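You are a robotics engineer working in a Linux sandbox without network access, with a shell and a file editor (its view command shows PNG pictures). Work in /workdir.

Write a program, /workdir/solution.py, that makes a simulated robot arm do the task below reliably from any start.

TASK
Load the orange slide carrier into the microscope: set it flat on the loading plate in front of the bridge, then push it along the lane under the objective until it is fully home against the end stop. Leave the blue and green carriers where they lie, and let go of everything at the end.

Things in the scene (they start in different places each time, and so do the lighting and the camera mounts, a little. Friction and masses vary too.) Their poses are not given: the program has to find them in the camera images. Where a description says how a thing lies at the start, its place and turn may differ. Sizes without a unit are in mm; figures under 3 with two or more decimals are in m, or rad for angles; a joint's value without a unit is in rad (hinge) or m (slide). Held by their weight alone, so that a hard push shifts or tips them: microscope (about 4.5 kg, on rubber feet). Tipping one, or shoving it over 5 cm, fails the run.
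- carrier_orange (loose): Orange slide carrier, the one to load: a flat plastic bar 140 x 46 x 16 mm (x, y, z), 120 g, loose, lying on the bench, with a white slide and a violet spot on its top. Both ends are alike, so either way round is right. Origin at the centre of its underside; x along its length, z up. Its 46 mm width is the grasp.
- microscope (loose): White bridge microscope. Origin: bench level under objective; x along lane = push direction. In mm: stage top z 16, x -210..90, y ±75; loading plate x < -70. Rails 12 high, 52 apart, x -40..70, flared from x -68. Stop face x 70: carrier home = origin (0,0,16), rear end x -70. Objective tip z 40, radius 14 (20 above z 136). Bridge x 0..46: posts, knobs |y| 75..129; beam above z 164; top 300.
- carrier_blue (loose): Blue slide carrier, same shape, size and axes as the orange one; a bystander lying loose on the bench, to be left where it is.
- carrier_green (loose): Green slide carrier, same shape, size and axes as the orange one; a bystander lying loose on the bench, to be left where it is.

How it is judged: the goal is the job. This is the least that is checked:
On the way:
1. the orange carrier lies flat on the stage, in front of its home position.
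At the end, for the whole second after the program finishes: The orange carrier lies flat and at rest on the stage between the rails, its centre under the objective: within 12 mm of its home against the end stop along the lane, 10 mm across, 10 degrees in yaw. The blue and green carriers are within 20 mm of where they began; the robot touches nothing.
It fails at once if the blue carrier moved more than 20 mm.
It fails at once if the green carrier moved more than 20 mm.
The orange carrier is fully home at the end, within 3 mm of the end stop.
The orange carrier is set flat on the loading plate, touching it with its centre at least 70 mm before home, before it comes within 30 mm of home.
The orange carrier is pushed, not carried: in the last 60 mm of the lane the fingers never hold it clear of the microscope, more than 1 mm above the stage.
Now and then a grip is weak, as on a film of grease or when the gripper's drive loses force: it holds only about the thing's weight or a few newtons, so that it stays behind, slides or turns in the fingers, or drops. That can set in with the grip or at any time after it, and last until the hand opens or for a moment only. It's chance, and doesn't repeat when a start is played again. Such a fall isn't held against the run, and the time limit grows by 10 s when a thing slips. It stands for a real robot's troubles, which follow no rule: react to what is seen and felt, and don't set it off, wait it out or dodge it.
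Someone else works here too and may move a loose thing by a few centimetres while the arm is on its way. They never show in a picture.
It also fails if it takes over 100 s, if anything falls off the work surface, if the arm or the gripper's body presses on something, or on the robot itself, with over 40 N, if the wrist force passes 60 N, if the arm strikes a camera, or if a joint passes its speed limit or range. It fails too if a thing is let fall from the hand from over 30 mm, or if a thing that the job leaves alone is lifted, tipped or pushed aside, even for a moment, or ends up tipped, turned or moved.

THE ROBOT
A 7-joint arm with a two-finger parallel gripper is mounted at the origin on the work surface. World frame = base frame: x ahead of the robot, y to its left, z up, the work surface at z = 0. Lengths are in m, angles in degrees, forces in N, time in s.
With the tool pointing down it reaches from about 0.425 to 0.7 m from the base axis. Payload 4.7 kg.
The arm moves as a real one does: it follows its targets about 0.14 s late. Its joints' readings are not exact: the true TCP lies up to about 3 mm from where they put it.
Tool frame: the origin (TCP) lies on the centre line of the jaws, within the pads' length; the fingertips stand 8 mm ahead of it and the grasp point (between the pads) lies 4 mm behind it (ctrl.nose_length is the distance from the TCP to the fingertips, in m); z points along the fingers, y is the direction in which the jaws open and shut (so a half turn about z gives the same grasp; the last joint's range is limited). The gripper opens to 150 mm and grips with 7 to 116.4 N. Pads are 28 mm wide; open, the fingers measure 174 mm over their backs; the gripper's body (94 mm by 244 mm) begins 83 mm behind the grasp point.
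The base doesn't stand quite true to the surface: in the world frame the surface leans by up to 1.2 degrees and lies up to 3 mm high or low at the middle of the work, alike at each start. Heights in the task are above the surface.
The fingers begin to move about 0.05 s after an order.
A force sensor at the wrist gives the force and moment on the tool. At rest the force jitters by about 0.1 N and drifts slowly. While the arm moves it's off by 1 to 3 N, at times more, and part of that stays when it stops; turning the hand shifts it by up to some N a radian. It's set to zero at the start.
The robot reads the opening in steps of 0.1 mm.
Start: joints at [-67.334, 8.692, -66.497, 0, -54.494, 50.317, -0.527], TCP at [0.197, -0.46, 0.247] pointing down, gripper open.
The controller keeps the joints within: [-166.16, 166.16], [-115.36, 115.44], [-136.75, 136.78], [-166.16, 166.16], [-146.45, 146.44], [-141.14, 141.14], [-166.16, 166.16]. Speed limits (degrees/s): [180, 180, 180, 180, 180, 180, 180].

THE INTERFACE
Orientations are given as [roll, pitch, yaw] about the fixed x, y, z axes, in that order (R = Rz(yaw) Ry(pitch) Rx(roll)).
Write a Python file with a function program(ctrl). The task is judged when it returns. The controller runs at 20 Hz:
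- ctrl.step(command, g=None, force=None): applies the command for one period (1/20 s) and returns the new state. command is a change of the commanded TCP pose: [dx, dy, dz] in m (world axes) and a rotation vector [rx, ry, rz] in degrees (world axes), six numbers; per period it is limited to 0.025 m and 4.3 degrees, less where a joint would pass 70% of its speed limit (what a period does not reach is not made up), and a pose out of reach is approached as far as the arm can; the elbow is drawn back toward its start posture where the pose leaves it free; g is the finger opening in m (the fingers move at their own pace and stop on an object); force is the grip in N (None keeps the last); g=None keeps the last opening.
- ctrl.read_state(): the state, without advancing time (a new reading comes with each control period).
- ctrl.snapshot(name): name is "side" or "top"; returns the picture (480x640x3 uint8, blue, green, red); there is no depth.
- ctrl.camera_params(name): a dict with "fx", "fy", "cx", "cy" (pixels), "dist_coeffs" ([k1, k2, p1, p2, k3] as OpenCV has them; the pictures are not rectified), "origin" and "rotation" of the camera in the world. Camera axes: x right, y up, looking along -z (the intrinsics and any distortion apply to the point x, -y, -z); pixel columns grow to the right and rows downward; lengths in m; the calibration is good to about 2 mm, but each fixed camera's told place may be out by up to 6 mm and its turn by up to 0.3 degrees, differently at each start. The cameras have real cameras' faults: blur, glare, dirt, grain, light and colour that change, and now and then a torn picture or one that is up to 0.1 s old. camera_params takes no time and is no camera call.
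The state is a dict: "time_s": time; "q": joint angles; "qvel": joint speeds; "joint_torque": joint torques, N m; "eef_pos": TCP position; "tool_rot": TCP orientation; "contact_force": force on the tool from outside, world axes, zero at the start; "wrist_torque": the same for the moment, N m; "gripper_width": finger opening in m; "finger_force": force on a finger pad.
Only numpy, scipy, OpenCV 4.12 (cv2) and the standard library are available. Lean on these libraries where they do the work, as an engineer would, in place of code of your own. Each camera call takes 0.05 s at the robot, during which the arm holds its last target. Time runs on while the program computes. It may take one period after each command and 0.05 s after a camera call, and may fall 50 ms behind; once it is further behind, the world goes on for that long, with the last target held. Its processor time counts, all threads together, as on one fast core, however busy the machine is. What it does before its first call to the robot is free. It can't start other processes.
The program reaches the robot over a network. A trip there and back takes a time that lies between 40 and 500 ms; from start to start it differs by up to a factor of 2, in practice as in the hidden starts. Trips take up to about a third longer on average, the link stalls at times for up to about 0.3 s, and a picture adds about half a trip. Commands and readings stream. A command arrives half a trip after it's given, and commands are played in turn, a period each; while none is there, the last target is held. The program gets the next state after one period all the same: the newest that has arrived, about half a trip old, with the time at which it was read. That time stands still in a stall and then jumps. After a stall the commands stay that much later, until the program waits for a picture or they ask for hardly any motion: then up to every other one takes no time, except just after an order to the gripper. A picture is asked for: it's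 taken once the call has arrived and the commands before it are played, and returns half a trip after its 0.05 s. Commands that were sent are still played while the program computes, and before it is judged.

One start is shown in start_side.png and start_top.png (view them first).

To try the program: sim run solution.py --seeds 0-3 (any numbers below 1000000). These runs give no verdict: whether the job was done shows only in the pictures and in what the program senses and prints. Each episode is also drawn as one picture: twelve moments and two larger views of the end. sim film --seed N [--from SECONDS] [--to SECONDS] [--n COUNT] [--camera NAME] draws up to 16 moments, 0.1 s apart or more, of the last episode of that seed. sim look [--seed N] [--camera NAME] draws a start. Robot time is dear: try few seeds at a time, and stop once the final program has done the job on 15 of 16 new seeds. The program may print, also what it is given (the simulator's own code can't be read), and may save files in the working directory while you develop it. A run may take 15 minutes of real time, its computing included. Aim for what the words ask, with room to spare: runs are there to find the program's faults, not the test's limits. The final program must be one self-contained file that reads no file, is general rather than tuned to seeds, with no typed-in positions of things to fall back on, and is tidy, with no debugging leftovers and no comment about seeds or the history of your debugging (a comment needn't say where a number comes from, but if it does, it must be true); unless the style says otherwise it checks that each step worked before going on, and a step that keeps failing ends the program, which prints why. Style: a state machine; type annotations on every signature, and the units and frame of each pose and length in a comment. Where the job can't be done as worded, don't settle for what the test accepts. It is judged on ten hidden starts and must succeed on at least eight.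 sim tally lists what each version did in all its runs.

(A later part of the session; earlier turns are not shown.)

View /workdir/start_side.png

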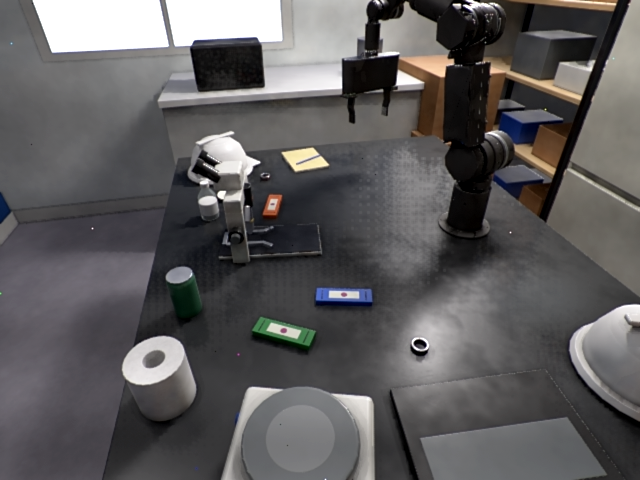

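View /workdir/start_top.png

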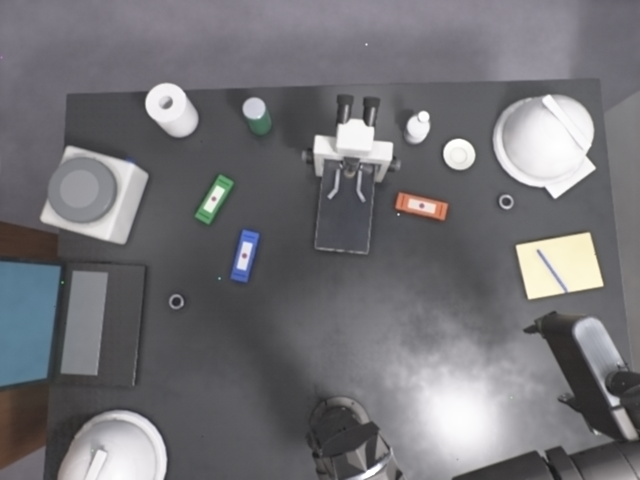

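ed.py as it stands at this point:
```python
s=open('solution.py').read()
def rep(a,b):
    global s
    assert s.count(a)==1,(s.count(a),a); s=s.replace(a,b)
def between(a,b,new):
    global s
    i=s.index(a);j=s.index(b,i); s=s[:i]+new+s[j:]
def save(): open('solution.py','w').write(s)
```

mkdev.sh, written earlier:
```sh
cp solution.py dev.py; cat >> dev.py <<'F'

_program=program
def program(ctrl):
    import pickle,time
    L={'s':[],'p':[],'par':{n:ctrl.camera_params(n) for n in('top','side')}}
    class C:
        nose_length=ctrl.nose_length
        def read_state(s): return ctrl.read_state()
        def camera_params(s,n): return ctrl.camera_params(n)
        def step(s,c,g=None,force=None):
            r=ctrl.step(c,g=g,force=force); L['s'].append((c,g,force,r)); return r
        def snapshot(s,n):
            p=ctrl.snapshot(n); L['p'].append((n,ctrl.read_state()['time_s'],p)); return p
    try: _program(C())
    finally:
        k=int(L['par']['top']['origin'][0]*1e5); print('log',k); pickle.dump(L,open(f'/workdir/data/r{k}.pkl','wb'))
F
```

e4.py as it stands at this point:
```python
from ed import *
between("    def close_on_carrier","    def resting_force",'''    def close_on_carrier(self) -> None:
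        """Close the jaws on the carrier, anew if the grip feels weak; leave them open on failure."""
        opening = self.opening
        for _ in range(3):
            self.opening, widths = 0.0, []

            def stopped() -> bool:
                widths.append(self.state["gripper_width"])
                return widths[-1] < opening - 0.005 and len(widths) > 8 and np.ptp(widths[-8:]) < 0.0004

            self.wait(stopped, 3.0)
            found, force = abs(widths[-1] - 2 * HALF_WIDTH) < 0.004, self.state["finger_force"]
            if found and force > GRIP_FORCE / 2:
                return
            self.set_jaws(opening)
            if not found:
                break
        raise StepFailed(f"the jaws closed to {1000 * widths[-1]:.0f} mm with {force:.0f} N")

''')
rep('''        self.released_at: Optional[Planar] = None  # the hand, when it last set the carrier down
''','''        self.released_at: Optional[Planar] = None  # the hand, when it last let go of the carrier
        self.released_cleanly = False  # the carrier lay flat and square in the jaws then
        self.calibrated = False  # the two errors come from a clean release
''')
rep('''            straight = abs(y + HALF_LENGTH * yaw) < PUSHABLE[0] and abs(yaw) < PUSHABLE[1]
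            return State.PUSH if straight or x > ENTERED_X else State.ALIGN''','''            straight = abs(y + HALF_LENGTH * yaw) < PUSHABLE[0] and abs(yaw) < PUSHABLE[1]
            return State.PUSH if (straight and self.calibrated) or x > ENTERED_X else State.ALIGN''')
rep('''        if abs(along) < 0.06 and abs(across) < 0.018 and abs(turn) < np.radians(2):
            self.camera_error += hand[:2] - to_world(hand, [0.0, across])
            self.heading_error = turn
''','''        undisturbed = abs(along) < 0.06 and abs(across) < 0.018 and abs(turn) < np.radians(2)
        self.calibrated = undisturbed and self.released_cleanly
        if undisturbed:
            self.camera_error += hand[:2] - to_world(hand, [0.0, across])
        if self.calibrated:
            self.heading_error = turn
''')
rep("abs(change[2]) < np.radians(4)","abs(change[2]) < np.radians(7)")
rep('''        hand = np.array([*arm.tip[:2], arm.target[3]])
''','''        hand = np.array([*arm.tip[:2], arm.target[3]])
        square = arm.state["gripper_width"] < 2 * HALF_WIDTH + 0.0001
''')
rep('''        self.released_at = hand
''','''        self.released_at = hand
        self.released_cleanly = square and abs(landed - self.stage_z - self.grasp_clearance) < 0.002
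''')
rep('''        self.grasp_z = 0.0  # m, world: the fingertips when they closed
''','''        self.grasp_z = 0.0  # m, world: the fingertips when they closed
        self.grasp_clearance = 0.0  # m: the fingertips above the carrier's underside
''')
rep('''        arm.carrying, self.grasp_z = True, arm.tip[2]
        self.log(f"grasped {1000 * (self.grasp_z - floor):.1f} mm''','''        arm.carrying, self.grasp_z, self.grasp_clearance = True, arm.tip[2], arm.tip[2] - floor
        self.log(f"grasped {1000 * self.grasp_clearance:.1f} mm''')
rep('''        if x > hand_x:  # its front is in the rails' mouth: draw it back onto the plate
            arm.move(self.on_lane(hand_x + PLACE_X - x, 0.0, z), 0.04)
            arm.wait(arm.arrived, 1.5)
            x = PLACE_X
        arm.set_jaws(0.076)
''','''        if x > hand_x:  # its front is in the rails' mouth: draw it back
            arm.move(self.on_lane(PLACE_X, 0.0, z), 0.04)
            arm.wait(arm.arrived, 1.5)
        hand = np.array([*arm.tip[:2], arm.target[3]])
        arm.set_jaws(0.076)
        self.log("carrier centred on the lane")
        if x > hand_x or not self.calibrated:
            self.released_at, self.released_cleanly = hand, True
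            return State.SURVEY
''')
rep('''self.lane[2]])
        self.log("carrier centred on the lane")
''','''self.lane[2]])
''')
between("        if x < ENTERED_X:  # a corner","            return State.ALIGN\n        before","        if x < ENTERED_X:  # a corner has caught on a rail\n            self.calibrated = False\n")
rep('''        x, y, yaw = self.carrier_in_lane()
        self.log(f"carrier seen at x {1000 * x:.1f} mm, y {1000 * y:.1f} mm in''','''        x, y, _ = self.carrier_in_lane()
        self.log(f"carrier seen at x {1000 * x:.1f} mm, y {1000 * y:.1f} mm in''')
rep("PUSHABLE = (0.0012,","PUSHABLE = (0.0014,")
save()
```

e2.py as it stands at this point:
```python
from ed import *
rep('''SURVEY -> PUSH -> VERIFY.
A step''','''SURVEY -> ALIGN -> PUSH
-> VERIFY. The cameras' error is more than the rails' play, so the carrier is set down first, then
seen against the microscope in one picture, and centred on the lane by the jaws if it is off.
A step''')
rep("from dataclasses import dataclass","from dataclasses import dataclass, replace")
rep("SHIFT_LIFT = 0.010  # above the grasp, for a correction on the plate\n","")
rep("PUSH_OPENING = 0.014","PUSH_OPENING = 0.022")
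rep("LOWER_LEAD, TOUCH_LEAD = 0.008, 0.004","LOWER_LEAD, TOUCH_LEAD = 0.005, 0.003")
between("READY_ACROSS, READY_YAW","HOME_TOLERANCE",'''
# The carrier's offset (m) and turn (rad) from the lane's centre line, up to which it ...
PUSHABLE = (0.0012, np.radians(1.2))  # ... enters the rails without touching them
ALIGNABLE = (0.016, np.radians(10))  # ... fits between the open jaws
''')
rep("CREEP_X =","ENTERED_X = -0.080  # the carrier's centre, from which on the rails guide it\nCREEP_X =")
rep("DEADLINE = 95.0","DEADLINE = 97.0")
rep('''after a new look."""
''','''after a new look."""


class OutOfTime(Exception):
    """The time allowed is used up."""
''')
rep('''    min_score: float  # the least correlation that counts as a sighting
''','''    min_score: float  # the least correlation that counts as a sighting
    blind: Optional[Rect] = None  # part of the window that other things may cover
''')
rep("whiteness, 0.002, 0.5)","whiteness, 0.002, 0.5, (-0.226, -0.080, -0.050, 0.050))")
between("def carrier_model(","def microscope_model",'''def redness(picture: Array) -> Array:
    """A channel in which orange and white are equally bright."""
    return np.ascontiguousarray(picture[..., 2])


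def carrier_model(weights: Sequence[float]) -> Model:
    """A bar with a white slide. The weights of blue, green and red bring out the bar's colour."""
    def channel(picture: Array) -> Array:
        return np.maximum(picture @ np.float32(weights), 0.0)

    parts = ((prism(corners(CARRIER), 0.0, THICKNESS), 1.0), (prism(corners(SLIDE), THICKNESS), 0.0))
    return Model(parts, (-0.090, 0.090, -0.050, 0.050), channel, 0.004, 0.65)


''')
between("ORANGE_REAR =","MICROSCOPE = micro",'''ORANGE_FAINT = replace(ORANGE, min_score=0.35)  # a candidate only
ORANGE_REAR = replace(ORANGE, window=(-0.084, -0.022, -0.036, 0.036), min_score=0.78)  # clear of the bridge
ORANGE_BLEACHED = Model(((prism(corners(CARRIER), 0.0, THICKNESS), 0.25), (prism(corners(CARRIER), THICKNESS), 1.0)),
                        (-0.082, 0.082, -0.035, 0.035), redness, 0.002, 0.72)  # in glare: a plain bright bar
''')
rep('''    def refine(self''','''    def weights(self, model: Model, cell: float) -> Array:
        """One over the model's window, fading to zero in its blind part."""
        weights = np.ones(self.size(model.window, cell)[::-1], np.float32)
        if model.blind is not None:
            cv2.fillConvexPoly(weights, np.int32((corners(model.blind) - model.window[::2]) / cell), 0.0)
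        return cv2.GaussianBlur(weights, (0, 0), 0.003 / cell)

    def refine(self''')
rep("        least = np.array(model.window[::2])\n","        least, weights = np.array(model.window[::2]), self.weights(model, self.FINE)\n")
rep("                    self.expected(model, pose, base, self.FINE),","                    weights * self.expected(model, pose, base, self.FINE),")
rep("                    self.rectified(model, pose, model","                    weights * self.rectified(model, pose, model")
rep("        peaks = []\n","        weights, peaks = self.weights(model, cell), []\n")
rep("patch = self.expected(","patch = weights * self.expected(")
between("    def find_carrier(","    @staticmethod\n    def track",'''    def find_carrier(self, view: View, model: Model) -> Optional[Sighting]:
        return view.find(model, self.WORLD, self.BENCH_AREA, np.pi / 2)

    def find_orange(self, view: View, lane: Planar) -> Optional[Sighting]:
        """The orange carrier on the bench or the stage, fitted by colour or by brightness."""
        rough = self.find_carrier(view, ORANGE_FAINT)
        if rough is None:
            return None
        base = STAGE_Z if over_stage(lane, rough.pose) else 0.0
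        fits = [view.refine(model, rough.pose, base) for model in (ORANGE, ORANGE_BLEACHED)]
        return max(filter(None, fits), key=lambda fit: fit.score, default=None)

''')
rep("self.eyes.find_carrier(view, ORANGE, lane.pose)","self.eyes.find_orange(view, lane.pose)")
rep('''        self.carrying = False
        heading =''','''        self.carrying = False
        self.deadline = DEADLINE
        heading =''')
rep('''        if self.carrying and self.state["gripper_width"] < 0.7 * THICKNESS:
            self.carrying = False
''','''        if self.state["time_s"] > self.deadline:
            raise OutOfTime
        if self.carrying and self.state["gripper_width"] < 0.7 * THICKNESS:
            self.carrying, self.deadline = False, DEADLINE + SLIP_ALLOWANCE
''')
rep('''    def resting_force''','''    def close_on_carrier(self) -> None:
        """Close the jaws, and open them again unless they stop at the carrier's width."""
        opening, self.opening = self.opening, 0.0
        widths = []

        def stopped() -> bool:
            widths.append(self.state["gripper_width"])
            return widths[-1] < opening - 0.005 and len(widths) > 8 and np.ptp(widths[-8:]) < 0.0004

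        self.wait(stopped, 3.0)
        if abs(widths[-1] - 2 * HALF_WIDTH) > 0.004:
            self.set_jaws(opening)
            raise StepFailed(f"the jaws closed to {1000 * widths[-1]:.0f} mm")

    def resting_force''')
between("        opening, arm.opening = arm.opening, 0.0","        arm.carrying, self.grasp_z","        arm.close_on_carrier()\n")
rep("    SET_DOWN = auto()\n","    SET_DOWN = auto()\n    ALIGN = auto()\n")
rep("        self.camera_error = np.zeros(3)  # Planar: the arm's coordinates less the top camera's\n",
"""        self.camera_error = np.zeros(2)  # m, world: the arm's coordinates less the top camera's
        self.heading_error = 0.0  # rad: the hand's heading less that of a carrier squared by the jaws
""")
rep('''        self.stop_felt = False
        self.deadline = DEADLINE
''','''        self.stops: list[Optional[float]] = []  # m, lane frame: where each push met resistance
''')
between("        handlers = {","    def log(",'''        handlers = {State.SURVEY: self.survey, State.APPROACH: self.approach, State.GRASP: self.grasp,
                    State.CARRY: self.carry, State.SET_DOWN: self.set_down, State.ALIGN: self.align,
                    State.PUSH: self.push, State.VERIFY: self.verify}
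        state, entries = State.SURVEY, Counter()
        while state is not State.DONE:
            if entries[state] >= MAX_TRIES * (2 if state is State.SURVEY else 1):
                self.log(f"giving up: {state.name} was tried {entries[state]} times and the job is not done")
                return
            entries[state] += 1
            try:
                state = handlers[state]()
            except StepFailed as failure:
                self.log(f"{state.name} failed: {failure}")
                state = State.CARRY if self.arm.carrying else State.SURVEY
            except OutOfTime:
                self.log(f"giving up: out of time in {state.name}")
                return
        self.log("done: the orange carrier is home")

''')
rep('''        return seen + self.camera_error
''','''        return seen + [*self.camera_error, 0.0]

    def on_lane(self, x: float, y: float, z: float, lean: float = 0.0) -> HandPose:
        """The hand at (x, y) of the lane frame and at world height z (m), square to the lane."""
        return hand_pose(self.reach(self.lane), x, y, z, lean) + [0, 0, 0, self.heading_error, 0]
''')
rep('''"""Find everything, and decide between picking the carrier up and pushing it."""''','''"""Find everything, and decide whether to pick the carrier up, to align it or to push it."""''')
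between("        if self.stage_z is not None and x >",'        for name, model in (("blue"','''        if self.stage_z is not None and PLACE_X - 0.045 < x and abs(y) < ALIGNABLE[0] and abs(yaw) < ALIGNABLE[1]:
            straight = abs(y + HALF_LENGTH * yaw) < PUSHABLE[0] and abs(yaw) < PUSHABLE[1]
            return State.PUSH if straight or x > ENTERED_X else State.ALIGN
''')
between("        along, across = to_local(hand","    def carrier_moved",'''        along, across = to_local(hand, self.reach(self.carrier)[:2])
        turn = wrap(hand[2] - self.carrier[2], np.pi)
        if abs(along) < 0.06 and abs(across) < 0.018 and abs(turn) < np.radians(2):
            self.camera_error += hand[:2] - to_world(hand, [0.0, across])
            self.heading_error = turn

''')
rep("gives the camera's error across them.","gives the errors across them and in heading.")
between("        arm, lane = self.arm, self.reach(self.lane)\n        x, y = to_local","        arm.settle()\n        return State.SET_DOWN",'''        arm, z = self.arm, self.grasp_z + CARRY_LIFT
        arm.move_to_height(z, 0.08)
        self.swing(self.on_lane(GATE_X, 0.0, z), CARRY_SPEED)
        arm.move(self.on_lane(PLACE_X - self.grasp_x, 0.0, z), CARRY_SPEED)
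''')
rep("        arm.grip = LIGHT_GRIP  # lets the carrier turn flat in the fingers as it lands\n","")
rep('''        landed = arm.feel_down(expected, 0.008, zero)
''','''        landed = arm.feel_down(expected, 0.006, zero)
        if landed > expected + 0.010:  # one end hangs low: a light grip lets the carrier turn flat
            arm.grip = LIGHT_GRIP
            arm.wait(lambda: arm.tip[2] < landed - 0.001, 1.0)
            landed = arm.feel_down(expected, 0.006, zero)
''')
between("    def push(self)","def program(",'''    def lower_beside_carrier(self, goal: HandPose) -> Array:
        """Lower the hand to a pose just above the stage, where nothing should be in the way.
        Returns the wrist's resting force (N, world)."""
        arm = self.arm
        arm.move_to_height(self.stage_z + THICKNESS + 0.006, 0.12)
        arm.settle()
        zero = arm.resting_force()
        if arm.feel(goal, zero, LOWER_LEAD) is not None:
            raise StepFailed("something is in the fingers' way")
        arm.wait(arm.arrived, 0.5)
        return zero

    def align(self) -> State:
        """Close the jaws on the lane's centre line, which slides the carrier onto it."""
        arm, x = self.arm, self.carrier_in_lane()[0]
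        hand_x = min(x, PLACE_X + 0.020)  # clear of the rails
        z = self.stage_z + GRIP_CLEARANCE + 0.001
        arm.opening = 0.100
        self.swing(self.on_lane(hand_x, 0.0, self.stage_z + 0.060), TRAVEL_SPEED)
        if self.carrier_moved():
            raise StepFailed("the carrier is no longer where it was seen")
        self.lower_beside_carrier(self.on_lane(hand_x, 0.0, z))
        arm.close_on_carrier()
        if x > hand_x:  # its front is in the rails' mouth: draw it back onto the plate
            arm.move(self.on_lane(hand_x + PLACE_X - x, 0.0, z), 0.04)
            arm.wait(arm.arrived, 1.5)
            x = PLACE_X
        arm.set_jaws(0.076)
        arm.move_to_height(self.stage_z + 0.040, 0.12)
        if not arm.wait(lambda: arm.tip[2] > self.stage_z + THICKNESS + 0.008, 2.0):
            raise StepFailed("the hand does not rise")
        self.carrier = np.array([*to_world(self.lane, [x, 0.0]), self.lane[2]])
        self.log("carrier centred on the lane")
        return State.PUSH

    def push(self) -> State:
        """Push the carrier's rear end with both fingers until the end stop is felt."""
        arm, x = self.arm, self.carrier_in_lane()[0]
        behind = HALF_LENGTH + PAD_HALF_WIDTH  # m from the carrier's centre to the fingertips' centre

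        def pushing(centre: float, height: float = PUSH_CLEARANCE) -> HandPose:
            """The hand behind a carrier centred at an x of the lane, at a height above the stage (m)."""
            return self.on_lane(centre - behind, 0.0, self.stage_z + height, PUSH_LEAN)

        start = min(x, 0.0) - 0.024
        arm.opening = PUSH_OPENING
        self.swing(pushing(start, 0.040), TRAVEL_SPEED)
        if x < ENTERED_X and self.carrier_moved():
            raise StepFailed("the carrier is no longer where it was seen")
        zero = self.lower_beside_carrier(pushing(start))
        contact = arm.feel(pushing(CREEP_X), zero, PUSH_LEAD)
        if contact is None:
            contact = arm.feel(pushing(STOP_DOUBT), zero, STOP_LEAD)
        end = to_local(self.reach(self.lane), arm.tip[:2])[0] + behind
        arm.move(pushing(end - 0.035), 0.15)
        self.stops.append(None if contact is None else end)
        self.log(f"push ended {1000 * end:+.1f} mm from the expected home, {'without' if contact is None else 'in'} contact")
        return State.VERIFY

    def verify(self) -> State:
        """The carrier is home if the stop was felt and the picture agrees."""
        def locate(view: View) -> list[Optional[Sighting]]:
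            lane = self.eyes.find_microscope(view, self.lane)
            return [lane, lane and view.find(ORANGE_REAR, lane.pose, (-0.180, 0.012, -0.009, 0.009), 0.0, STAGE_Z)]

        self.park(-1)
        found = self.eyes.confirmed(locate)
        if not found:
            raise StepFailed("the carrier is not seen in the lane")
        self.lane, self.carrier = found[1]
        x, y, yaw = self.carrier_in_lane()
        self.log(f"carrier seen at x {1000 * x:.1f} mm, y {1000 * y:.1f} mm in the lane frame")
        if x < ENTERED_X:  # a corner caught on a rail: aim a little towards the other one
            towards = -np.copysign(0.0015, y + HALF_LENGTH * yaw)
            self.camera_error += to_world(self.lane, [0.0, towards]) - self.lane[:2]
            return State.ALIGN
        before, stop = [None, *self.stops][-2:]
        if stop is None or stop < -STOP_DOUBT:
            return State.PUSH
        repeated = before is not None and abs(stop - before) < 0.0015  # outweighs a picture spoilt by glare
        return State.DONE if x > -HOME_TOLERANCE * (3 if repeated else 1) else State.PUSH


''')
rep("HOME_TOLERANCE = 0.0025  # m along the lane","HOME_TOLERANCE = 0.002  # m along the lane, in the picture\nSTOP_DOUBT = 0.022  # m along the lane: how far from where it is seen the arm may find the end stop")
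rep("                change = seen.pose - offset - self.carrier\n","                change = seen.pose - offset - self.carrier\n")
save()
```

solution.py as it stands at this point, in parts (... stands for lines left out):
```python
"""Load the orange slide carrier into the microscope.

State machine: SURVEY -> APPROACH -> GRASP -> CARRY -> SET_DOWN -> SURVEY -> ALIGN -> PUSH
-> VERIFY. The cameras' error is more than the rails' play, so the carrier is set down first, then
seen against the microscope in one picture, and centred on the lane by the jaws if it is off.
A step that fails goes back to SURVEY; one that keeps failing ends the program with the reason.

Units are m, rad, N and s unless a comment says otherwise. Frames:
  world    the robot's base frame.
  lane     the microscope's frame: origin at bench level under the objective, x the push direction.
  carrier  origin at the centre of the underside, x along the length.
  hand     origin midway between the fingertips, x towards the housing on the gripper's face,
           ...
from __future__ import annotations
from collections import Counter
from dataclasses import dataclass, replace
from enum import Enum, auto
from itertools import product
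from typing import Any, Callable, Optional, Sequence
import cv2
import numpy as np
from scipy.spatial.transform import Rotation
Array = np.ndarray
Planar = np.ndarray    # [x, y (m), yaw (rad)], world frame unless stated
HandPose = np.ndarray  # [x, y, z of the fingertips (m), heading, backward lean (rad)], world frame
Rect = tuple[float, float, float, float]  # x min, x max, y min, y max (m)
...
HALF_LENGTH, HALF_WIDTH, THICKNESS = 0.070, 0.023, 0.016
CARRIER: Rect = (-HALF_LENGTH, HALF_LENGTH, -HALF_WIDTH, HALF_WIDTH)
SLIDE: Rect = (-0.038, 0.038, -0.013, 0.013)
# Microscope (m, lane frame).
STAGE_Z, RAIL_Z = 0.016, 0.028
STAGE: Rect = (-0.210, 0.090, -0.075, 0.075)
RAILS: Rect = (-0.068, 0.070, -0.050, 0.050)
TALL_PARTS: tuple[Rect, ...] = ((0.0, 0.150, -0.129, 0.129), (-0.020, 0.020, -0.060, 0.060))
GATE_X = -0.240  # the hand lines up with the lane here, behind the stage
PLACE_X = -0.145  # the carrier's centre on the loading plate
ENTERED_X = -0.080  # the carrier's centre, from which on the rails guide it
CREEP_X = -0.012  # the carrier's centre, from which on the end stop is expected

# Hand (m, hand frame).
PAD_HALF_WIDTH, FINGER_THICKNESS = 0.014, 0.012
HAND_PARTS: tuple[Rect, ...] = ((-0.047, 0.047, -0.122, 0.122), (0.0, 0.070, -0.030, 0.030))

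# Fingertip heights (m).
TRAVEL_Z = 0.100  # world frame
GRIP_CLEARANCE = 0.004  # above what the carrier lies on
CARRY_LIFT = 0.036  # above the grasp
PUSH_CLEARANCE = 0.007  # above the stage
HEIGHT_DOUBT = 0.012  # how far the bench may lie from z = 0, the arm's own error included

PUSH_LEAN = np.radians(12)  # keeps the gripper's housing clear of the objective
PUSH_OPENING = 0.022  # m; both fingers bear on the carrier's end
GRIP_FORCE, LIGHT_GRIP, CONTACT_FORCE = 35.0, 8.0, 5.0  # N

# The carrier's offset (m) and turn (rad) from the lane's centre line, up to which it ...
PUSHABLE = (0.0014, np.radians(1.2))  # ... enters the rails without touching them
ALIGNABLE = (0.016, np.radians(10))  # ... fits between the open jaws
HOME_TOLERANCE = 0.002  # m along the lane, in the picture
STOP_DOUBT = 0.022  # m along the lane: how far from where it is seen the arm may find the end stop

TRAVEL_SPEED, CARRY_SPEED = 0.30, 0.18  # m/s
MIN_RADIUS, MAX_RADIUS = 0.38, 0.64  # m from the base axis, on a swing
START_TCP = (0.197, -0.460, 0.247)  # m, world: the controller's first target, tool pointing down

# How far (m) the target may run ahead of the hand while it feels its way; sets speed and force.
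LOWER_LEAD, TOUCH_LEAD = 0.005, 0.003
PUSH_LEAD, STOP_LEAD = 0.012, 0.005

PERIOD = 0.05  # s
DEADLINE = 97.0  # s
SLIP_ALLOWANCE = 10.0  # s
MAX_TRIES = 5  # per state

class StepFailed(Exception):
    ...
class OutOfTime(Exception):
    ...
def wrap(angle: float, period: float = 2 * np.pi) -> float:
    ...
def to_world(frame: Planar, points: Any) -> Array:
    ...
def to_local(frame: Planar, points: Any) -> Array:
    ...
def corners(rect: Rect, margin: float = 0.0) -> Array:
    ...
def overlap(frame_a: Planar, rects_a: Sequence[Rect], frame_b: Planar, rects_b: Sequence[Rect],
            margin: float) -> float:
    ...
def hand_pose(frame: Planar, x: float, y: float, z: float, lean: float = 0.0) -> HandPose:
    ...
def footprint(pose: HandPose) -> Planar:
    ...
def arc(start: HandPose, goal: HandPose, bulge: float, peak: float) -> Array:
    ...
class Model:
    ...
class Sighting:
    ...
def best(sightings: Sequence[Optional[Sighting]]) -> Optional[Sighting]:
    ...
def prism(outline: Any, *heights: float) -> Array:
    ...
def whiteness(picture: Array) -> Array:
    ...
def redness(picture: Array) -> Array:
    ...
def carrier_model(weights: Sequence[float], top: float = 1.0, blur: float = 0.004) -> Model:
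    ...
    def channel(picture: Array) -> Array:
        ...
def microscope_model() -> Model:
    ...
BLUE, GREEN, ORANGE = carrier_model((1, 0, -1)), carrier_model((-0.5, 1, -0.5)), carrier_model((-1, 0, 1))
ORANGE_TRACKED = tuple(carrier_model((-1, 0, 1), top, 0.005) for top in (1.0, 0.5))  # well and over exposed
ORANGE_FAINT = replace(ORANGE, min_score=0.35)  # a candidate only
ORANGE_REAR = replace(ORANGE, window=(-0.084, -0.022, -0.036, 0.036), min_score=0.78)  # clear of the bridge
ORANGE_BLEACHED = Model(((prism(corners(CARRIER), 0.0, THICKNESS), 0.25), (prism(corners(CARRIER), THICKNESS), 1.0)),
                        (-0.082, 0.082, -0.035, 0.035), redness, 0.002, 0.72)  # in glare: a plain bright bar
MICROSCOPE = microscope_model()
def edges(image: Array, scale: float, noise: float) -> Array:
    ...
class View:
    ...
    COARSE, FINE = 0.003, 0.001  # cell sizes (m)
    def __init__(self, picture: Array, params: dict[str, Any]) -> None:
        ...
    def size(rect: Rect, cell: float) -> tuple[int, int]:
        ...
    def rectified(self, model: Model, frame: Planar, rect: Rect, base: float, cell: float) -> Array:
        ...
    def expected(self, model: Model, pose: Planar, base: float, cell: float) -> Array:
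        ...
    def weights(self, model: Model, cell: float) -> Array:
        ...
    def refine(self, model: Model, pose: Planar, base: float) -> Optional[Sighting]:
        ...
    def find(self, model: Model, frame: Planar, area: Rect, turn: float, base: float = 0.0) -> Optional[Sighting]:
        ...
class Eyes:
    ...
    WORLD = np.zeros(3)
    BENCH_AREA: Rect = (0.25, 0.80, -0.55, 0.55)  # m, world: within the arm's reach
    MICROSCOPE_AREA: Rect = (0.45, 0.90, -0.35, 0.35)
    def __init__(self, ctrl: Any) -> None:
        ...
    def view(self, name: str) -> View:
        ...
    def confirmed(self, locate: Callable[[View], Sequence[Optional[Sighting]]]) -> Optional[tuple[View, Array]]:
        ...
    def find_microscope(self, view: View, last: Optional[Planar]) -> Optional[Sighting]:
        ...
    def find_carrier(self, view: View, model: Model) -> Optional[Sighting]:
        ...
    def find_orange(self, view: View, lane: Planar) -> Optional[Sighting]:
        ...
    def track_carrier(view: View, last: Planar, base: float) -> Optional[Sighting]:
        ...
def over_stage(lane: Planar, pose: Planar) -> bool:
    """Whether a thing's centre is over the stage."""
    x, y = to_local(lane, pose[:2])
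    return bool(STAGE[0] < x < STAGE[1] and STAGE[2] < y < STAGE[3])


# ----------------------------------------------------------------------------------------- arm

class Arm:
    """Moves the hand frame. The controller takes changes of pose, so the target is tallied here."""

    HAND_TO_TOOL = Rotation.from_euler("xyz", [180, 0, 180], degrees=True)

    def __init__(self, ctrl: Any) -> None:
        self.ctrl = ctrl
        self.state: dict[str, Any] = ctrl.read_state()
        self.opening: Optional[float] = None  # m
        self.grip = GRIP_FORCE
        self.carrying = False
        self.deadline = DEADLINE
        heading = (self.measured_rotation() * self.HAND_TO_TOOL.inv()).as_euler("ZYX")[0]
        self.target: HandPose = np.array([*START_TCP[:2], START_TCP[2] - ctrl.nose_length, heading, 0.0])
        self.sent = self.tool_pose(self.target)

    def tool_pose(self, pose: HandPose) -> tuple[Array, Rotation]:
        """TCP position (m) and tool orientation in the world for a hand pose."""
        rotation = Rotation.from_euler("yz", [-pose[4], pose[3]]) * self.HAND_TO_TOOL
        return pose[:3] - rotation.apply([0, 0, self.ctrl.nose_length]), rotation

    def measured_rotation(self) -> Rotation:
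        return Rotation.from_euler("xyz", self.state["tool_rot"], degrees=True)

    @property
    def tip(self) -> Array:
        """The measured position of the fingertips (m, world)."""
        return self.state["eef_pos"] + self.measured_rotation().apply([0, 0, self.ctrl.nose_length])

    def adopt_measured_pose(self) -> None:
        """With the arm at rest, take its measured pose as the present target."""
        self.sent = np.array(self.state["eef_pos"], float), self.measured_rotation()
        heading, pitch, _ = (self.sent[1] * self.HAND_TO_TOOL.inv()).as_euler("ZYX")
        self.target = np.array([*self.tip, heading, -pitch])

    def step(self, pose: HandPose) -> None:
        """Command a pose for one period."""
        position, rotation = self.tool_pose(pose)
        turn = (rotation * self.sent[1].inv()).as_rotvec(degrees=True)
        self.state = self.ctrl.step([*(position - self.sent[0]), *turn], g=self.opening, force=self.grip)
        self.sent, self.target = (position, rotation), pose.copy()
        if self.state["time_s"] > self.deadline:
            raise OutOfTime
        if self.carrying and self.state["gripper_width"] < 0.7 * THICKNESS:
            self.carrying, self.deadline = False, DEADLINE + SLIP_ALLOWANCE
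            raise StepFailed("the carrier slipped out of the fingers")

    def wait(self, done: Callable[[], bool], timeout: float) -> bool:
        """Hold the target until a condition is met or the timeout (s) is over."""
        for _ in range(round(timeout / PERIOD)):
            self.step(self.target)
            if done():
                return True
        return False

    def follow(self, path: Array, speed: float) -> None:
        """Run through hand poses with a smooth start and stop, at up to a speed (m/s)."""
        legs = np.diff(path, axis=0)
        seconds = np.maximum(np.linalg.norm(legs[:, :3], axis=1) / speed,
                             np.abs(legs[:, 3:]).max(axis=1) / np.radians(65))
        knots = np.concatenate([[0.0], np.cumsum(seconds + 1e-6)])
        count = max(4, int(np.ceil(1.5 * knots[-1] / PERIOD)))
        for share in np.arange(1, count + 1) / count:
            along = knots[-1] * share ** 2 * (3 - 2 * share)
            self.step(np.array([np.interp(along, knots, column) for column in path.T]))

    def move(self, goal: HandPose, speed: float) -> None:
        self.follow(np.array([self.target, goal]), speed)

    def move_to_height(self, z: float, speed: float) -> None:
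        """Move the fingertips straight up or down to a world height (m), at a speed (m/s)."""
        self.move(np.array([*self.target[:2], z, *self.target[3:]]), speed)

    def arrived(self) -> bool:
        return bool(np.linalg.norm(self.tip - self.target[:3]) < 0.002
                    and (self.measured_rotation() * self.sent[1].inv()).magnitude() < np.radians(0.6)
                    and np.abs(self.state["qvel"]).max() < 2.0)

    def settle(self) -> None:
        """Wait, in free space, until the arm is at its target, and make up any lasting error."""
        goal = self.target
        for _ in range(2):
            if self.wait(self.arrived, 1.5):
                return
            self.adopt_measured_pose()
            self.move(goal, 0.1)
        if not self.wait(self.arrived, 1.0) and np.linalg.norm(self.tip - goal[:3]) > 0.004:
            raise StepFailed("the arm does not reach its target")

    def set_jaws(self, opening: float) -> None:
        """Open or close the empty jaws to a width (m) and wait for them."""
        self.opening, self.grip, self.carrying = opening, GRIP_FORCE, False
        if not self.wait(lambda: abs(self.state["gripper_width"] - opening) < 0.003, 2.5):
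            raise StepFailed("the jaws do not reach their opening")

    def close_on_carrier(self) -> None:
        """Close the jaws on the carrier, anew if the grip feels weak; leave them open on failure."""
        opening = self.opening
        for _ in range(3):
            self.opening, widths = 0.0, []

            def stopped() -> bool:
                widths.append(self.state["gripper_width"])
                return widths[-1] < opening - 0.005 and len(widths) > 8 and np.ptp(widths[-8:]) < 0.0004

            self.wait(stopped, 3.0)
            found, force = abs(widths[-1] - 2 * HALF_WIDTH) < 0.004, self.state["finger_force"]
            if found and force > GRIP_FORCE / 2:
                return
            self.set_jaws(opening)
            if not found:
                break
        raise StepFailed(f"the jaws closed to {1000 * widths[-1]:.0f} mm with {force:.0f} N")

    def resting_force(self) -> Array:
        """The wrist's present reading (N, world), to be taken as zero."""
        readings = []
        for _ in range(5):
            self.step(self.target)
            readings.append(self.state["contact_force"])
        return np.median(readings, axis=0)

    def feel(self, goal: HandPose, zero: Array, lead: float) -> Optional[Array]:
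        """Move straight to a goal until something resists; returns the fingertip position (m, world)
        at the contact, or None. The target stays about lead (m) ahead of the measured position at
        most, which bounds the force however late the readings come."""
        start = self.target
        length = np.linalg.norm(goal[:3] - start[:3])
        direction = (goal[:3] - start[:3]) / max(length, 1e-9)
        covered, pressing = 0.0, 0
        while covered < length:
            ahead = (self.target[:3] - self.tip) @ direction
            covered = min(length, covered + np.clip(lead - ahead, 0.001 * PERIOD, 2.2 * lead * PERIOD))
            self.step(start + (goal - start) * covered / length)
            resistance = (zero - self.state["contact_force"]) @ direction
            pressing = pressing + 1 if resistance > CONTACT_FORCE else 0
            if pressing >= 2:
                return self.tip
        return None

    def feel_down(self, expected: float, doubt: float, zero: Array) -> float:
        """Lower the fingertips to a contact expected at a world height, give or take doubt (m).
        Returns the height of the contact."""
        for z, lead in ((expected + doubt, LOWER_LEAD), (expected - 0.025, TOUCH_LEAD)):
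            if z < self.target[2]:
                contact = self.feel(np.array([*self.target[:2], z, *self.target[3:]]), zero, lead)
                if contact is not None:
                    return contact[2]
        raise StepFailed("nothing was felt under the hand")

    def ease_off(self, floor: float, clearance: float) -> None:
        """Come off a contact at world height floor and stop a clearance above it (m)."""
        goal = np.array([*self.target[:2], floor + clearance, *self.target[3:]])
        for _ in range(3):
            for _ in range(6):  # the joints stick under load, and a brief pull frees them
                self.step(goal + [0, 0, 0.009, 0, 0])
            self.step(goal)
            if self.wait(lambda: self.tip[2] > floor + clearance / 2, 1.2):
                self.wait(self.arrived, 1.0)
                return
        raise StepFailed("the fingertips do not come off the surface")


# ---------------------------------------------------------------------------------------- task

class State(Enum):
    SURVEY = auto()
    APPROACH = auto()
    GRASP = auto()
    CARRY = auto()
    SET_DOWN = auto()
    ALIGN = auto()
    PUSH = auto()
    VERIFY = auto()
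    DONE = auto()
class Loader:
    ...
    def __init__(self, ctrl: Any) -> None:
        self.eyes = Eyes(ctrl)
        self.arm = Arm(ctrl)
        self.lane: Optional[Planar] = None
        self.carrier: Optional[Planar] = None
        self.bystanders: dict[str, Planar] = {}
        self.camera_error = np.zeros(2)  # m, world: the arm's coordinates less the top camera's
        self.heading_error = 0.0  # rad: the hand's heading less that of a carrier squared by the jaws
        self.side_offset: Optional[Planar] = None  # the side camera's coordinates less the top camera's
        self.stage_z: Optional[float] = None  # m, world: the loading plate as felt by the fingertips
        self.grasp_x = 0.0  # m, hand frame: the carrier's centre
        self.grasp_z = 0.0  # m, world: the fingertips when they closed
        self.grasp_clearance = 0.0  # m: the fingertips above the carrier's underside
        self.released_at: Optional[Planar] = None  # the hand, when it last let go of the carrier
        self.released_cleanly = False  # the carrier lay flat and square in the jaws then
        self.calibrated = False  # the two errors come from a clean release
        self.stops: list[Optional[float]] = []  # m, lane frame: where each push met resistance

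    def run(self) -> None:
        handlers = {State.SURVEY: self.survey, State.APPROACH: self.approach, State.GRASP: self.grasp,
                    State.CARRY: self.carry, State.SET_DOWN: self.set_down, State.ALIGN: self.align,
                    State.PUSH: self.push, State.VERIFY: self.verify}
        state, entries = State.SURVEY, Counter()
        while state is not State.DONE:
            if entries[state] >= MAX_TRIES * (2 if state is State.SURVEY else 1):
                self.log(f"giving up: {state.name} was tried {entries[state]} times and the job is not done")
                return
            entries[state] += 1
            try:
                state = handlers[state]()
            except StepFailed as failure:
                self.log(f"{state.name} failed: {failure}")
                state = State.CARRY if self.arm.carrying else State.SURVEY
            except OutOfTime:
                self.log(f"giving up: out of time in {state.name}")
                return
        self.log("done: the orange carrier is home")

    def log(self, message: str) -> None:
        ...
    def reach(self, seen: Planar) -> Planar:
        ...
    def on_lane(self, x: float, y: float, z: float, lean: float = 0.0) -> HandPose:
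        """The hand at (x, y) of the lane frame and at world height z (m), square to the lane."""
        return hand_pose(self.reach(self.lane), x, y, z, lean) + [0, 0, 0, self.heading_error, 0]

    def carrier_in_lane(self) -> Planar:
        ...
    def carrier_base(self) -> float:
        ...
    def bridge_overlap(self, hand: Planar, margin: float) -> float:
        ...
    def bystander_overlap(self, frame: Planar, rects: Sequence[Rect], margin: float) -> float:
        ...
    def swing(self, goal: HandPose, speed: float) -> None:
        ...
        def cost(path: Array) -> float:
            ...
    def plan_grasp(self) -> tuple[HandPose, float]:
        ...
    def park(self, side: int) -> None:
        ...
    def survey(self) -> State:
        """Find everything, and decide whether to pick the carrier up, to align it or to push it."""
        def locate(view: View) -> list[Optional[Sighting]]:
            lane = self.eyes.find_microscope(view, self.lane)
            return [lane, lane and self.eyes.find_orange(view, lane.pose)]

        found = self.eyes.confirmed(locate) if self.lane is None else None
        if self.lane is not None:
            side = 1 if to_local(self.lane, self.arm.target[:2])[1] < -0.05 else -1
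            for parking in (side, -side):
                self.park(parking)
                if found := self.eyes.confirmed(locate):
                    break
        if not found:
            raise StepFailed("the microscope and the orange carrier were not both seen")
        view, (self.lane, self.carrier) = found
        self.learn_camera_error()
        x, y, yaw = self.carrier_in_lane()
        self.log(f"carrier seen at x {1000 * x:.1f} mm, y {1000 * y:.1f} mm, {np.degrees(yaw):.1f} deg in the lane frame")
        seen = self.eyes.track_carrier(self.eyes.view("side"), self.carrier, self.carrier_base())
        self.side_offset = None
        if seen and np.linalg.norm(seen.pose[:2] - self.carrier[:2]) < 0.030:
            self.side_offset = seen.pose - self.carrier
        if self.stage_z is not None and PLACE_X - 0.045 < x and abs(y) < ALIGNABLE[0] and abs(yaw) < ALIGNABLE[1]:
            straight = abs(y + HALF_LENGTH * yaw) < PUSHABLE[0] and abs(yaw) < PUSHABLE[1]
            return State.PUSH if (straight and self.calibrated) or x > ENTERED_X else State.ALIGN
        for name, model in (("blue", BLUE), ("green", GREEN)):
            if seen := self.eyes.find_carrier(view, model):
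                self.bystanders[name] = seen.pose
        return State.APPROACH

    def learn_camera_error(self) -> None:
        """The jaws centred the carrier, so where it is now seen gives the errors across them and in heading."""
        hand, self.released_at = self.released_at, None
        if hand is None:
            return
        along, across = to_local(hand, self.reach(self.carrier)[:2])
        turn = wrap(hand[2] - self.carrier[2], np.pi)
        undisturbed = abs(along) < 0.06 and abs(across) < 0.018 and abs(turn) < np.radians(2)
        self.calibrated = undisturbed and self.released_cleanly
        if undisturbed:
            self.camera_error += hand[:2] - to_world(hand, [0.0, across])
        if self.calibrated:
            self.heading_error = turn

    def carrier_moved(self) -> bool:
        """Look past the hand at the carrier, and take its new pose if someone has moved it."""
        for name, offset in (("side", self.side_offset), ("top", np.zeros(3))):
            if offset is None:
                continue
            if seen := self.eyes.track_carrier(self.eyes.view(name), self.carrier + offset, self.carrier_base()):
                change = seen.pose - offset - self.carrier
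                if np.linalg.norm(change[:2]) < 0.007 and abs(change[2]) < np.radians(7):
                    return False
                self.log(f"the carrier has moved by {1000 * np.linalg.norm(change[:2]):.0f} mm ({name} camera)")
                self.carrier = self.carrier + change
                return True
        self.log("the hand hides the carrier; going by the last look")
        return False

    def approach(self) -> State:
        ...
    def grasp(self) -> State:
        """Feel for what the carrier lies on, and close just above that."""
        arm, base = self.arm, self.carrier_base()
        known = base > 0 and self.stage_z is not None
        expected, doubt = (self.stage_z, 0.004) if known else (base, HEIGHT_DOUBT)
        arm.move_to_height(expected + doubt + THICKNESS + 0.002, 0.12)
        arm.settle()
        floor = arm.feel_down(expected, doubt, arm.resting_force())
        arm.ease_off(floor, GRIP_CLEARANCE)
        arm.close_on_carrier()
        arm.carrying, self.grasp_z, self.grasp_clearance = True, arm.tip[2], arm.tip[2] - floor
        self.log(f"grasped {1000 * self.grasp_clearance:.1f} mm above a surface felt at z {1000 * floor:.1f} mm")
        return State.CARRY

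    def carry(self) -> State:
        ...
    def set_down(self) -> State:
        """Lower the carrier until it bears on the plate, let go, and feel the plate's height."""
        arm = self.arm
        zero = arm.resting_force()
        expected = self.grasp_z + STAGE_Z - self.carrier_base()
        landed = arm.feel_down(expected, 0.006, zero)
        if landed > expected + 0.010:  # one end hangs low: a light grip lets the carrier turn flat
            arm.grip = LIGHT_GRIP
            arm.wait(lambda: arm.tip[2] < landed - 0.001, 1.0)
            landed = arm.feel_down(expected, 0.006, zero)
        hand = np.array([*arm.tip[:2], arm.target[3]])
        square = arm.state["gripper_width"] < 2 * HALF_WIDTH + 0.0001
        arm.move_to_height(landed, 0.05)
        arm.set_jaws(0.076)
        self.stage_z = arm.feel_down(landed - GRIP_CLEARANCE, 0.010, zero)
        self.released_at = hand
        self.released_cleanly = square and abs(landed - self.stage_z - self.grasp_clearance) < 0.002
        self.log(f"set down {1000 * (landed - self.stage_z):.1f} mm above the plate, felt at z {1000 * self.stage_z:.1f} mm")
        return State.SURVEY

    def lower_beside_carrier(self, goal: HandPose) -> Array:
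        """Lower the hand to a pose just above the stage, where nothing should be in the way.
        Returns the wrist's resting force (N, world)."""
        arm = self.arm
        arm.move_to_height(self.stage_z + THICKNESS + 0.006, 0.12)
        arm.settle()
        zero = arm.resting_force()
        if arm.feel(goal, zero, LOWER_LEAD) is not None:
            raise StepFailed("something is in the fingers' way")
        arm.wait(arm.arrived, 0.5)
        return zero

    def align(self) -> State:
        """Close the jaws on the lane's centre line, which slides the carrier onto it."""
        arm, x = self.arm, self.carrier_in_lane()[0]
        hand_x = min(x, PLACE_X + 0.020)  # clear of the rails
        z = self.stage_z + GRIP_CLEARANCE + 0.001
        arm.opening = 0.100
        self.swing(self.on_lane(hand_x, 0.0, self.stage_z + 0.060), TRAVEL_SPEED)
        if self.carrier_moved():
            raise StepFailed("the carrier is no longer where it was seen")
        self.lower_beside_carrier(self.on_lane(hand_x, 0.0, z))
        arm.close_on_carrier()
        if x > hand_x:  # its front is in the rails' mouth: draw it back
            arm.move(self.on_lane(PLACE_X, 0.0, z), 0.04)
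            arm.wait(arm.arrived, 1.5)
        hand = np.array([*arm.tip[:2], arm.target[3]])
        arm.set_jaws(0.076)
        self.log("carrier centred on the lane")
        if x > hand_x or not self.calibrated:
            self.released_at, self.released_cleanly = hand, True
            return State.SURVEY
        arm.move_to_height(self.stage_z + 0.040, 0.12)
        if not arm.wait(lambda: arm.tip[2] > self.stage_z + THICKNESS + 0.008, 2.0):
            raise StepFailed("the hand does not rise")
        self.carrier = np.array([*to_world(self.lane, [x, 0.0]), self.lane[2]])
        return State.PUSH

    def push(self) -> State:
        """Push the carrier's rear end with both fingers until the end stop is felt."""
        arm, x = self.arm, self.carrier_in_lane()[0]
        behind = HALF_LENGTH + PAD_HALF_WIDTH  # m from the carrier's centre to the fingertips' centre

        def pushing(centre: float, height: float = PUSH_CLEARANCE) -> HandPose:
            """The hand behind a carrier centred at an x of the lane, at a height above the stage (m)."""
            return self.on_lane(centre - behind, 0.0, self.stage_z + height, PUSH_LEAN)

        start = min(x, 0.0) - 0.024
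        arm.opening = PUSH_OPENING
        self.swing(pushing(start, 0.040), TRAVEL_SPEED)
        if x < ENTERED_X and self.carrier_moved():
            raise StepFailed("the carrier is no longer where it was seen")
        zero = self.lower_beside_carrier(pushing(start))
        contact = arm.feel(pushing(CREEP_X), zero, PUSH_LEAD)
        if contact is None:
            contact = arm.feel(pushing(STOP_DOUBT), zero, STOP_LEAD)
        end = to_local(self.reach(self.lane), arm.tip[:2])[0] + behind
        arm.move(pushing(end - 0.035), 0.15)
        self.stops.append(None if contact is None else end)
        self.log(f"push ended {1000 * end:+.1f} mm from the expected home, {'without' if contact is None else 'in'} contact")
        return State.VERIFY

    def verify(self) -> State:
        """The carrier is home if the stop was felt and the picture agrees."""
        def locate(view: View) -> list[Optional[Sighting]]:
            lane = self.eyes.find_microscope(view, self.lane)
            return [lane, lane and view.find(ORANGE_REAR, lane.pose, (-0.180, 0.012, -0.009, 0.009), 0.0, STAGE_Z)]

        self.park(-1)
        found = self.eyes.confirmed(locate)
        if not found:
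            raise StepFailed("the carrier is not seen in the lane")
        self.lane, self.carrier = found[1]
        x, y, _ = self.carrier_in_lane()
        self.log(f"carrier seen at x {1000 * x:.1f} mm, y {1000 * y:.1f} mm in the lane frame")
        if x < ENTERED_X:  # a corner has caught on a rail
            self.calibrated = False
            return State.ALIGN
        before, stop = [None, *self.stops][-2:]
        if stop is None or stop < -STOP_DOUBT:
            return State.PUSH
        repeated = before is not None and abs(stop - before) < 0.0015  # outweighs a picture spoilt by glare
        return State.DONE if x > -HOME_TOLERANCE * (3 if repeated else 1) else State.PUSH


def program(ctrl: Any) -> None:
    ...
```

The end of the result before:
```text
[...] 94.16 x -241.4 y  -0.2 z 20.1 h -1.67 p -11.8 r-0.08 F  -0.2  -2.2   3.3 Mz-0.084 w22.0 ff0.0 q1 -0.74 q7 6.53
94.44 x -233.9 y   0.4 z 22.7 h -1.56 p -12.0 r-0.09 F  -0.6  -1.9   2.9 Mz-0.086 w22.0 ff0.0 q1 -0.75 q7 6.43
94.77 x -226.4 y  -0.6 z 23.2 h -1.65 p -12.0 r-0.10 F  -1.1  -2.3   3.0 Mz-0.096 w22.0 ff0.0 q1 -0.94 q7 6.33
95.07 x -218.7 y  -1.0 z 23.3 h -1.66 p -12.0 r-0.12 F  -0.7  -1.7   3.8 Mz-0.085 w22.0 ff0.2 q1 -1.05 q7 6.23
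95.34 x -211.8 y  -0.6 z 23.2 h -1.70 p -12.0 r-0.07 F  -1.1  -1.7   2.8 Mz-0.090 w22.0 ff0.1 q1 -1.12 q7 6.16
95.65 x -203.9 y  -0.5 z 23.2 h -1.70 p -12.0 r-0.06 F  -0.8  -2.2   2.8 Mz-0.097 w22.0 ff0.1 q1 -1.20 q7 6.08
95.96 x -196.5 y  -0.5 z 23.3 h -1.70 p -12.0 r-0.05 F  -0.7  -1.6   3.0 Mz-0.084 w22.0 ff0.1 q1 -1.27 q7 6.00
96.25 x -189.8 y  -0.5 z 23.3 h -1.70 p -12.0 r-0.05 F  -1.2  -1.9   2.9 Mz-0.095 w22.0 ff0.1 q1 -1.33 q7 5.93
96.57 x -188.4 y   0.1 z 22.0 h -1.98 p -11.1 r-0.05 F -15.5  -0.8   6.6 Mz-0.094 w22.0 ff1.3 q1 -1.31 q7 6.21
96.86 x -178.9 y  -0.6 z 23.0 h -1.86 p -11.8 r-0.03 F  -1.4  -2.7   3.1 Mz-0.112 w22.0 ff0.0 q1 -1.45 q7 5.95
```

```bash
cd /workdir; cat > e5.py <<'E'
from ed import *
between("State machine:","A step that fails",'''State machine: SURVEY -> APPROACH -> GRASP -> CARRY -> SET_DOWN -> SURVEY -> ENTER -> PUSH -> VERIFY.
The cameras' error is more than the rails' play. So the carrier is set down first and seen against
the microscope in one picture; the jaws then slide its nose between the rails by feel, and the
fingers push it home from behind.
''')
between("\n# The carrier's offset (m) and turn","HOME_TOLERANCE","""CATCH_FORCE = 9.0  # N; more than the drag of the gripped carrier on the stage
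ENTER_ACROSS, ENTER_YAW = 0.016, np.radians(12)  # lane frame: the nose is still between the flares
""")
rep("ENTERED_X = -0.080  # the carrier's centre, from which on the rails guide it\n","""MOUTH_X = -0.122  # the carrier's centre, with its nose just short of the straight rails
ENTERED_X = -0.092  # the carrier's centre, with its nose well between them
""")
rep("PUSH_LEAD, STOP_LEAD = 0.012, 0.005","ENTER_LEAD, PUSH_LEAD, STOP_LEAD = 0.008, 0.012, 0.005")
rep("    ALIGN = auto()","    ENTER = auto()")
rep("State.ALIGN: self.align","State.ENTER: self.enter")
rep('''        self.heading_error = 0.0  # rad: the hand's heading less that of a carrier squared by the jaws
''','')
rep('''        self.released_cleanly = False  # the carrier lay flat and square in the jaws then
        self.calibrated = False  # the two errors come from a clean release
''','')
rep('''        self.grasp_clearance = 0.0  # m: the fingertips above the carrier's underside
''','')
rep("when it last let go of the carrier","when it last set the carrier down")
rep('''        arm.carrying, self.grasp_z, self.grasp_clearance = True, arm.tip[2], arm.tip[2] - floor
        self.log(f"grasped {1000 * self.grasp_clearance:.1f} mm''','''        arm.carrying, self.grasp_z = True, arm.tip[2]
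        self.log(f"grasped {1000 * (self.grasp_z - floor):.1f} mm''')
rep(" + [0, 0, 0, self.heading_error, 0]","")
rep("to align it or to push it","to enter it or to push it")
between("        if self.stage_z is not None and PLACE_X","        for name, model in",'''        if (self.stage_z is not None and x > PLACE_X - 0.045
                and abs(y + HALF_LENGTH * yaw) < ENTER_ACROSS and abs(yaw) < ENTER_YAW):
            return self.next_in_lane()
''')
rep('''    def learn_camera_error''','''    def next_in_lane(self) -> State:
        """What to do with a carrier that lies on the lane short of home."""
        return State.PUSH if self.carrier_in_lane()[0] > ENTERED_X - 0.008 else State.ENTER

    def learn_camera_error''')
between("        turn = wrap(hand[2]","    def carrier_moved",'''        if abs(along) < 0.06 and abs(across) < 0.018 and abs(wrap(hand[2] - self.carrier[2], np.pi)) < np.radians(4):
            self.camera_error += hand[:2] - to_world(hand, [0.0, across])

''')
rep("gives the errors across them and in heading.","gives the camera's error across them.")
rep('''        square = arm.state["gripper_width"] < 2 * HALF_WIDTH + 0.0001
''','')
rep('''        self.released_cleanly = square and abs(landed - self.stage_z - self.grasp_clearance) < 0.002
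''','')
# wrench
between("    def resting_force","    def feel(self",'''    @property
    def wrench(self) -> Array:
        """Force (N) and moment (N m) on the tool, world axes."""
        return np.concatenate([self.state["contact_force"], self.state["wrist_torque"]])

    def resting_wrench(self) -> Array:
        """The wrench with the arm at rest, to be taken as zero."""
        readings = []
        for _ in range(5):
            self.step(self.target)
            readings.append(self.wrench)
        return np.median(readings, axis=0)

''')
import ed
ed.s=ed.s.replace("resting_force()","resting_wrench()")
rep("Returns the wrist's resting force (N, world).","Returns the resting wrench.")
rep("zero: Array, lead: float) -> Optional[Array]:","zero: Array, lead: float, limit: float = CONTACT_FORCE) -> Optional[Array]:")
rep('''"""Move straight to a goal until something resists; returns the fingertip position (m, world)
        at the contact, or None. The target stays about lead (m) ahead of the measured position at
        most, which bounds the force however late the readings come."""''','''"""Move straight to a goal until the resistance passes a limit (N); returns the fingertip
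        position (m, world) at the contact, or None. The target runs no more than about lead (m)
        ahead of the measured position, which keeps the force low when readings come late."""''')
rep('''(zero - self.state["contact_force"]) @ direction''','''(zero - self.wrench)[:3] @ direction''')
rep("if resistance > CONTACT_FORCE else","if resistance > limit else")
between("    def align(self)","    def push(self)",'''    def enter(self) -> State:
        """Take the carrier as it lies and slide its nose between the rails, stepping aside if a corner catches."""
        arm, (x, _, yaw) = self.arm, self.carrier_in_lane()
        grip_x = -0.025  # m, carrier frame: keeps the hand clear of the flares and the objective
        z = self.stage_z + GRIP_CLEARANCE + 0.001
        carrier = np.array([*self.reach(self.carrier)[:2], self.lane[2] + yaw])
        arm.opening = 0.084
        self.swing(hand_pose(carrier, grip_x, 0.0, self.stage_z + 0.060), TRAVEL_SPEED)
        if self.carrier_moved():
            raise StepFailed("the carrier is no longer where it was seen")
        zero = self.lower_beside_carrier(hand_pose(carrier, grip_x, 0.0, z))
        arm.close_on_carrier()
        arm.move(self.on_lane(min(x, MOUTH_X) + grip_x, 0.0, z), 0.03)
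        entered = False
        for sidestep in (0.0025, 0.004, 0.003, 0.003):  # m
            if entered := arm.feel(self.on_lane(ENTERED_X + grip_x, 0.0, z), zero, ENTER_LEAD, CATCH_FORCE) is None:
                break
            # A rail that meets the left corner pushes the nose to the right, and what is left of the
            # moment about the hand without that push turns to the left.
            load = arm.wrench - zero
            across = to_local(np.array([0.0, 0.0, self.lane[2]]), load[:2])[1]
            side = np.sign(load[5] - 1.3 * (HALF_LENGTH - grip_x) * across)
            self.log(f"the {'left' if side > 0 else 'right'} corner has caught")
            self.camera_error += to_world(self.lane, [0.0, -side * sidestep]) - self.lane[:2]
            arm.move(self.on_lane(MOUTH_X + grip_x, 0.0, z), 0.08)
            arm.wait(arm.arrived, 1.2)
        arm.wait(arm.arrived, 0.6)
        arm.set_jaws(0.076)
        if not entered:
            raise StepFailed("the carrier does not go between the rails")
        arm.move_to_height(self.stage_z + 0.040, 0.12)
        if not arm.wait(lambda: arm.tip[2] > self.stage_z + THICKNESS + 0.008, 2.0):
            raise StepFailed("the hand does not rise")
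        self.carrier = np.array([*to_world(self.lane, [ENTERED_X, 0.0]), self.lane[2]])
        self.log("the carrier's nose is between the rails")
        return State.PUSH

''')
rep("if x < ENTERED_X and self.carrier_moved():","if x < ENTERED_X + 0.010 and self.carrier_moved():")
between("        if x < ENTERED_X:  # a corner","        before, stop","")
rep('''        if stop is None or stop < -STOP_DOUBT:
            return State.PUSH''','''        if stop is None or stop < -STOP_DOUBT:
            return self.next_in_lane()''')
rep("else 1) else State.PUSH","else 1) else self.next_in_lane()")
save()
E
python3 e5.py; sh mkdev.sh
for f in drop snag; do cat dev.py tail_$f.txt > f_$f.py; done; sed 's/0,0.005/0,-0.005/' f_snag.py > f_snag2.py
sim run f_drop.py --seeds 5; sim run f_snag.py --seeds 1;  sim run f_snag2.py --seeds 4
```

```text
seed 5: ran (74.08 s, 1.55 s of it while the program computed)
  peaks (forces smoothed over 0.04 s; joint_speed as a share of its limit): {'wrist_N': 24.44, 'joint_speed': 0.47}
  printed:
    [  1.1 s] carrier seen at x -184.0 mm, y 456.4 mm, -1.3 deg in the lane frame
       lane [700.7 -32.7  -5. ] car [557.4 438.1  -6.4] side [ 0.9 10.4  0.1] ['blue', 'green']
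    [ 15.9 s] grasped 3.6 mm above a surface felt at z -6.3 mm
       INJECT drop
    [ 20.5 s] CARRY failed: the carrier slipped out of the fingers
    [ 23.6 s] carrier seen at x -209.5 mm, y 102.1 mm, 3.6 deg in the lane frame
       lane [701.1 -32.6  -4.8] car [500.8  86.7  -1.1] side [1.2 8.7 1.7] ['blue', 'green']
    [ 34.2 s] grasped 3.8 mm above a surface felt at z -0.8 mm
    [ 42.1 s] set down 3.8 mm above the plate, felt at z 16.8 mm
    [ 45.4 s] carrier seen at x -144.2 mm, y 0.6 mm, -0.2 deg in the lane frame
       lane [700.9 -32.8  -5.1] car [557.3 -19.6  -5.2] side [ 1.9  3.7 -0.5] ['blue', 'green']
    [ 58.8 s] the carrier's nose is between the rails
    [ 69.4 s] push ended +3.5 mm from the expected home, in contact
    [ 72.5 s] carrier seen at x -0.6 mm, y 2.5 mm in the lane frame
    [ 72.5 s] done: the orange carrier is home
    log 35218
seed 5 drawn, picture: /workdir/pics/film_24_5.png
1 run
seed 1: ran (61.65 s, 0.82 s of it while the program computed)
  peaks (forces smoothed over 0.04 s; joint_speed as a share of its limit): {'wrist_N': 24.32, 'joint_speed': 0.44}
  printed:
    [  1.2 s] carrier seen at x -101.9 mm, y 310.9 mm, -13.5 deg in the lane frame
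       lane [ 6.728e+02 -3.000e-01  1.020e+01] car [517.2 287.4  -3.3] side [ 7.2 -3.4  0.3] ['blue', 'green']
    [ 15.5 s] grasped 5.2 mm above a surface felt at z -4.0 mm
    [ 26.0 s] set down 5.2 mm above the plate, felt at z 16.9 mm
       INJECT bias
    [ 29.7 s] carrier seen at x -143.0 mm, y 10.6 mm, 0.4 deg in the lane frame
       lane [ 6.731e+02 -5.000e-01  1.030e+01] car [530.5 -15.5  10.7] side [ 4.5 -8.6  0.3] ['blue', 'green']
    [ 44.0 s] the carrier's nose is between the rails
    [ 56.7 s] push ended +5.5 mm from the expected home, in contact
    [ 60.1 s] carrier seen at x -0.8 mm, y 2.0 mm in the lane frame
    [ 60.1 s] done: the orange carrier is home
    log 34048
seed 1 drawn, picture: /workdir/pics/film_25_1.png
1 run
seed 4: ran (57.41 s, 0.83 s of it while the program computed)
  peaks (forces smoothed over 0.04 s; joint_speed as a share of its limit): {'wrist_N': 26.71, 'joint_speed': 0.45}
  printed:
    [  0.9 s] carrier seen at x -292.1 mm, y 186.0 mm, 71.9 deg in the lane frame
       lane [675.6 -32.7  -9.8] car [419.3 200.2  62.1] side [ 1.6 -1.1  0.4] ['blue', 'green']
    [ 13.8 s] grasped 3.7 mm above a surface felt at z -2.7 mm
    [ 22.1 s] set down 3.6 mm above the plate, felt at z 16.6 mm
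       INJECT bias
    [ 25.3 s] carrier seen at x -150.9 mm, y 4.3 mm, 0.7 deg in the lane frame
       lane [675.9 -32.7  -9.7] car [527.9  -2.9  -9. ] side [ 1.4 -4.1  1.7] ['blue', 'green']
    [ 42.7 s] the carrier's nose is between the rails
    [ 53.0 s] push ended +3.8 mm from the expected home, in contact
    [ 55.9 s] carrier seen at x -1.3 mm, y -1.8 mm in the lane frame
    [ 55.9 s] done: the orange carrier is home
    log 34304
seed 4 drawn, picture: /workdir/pics/film_26_4.png
1 run
```

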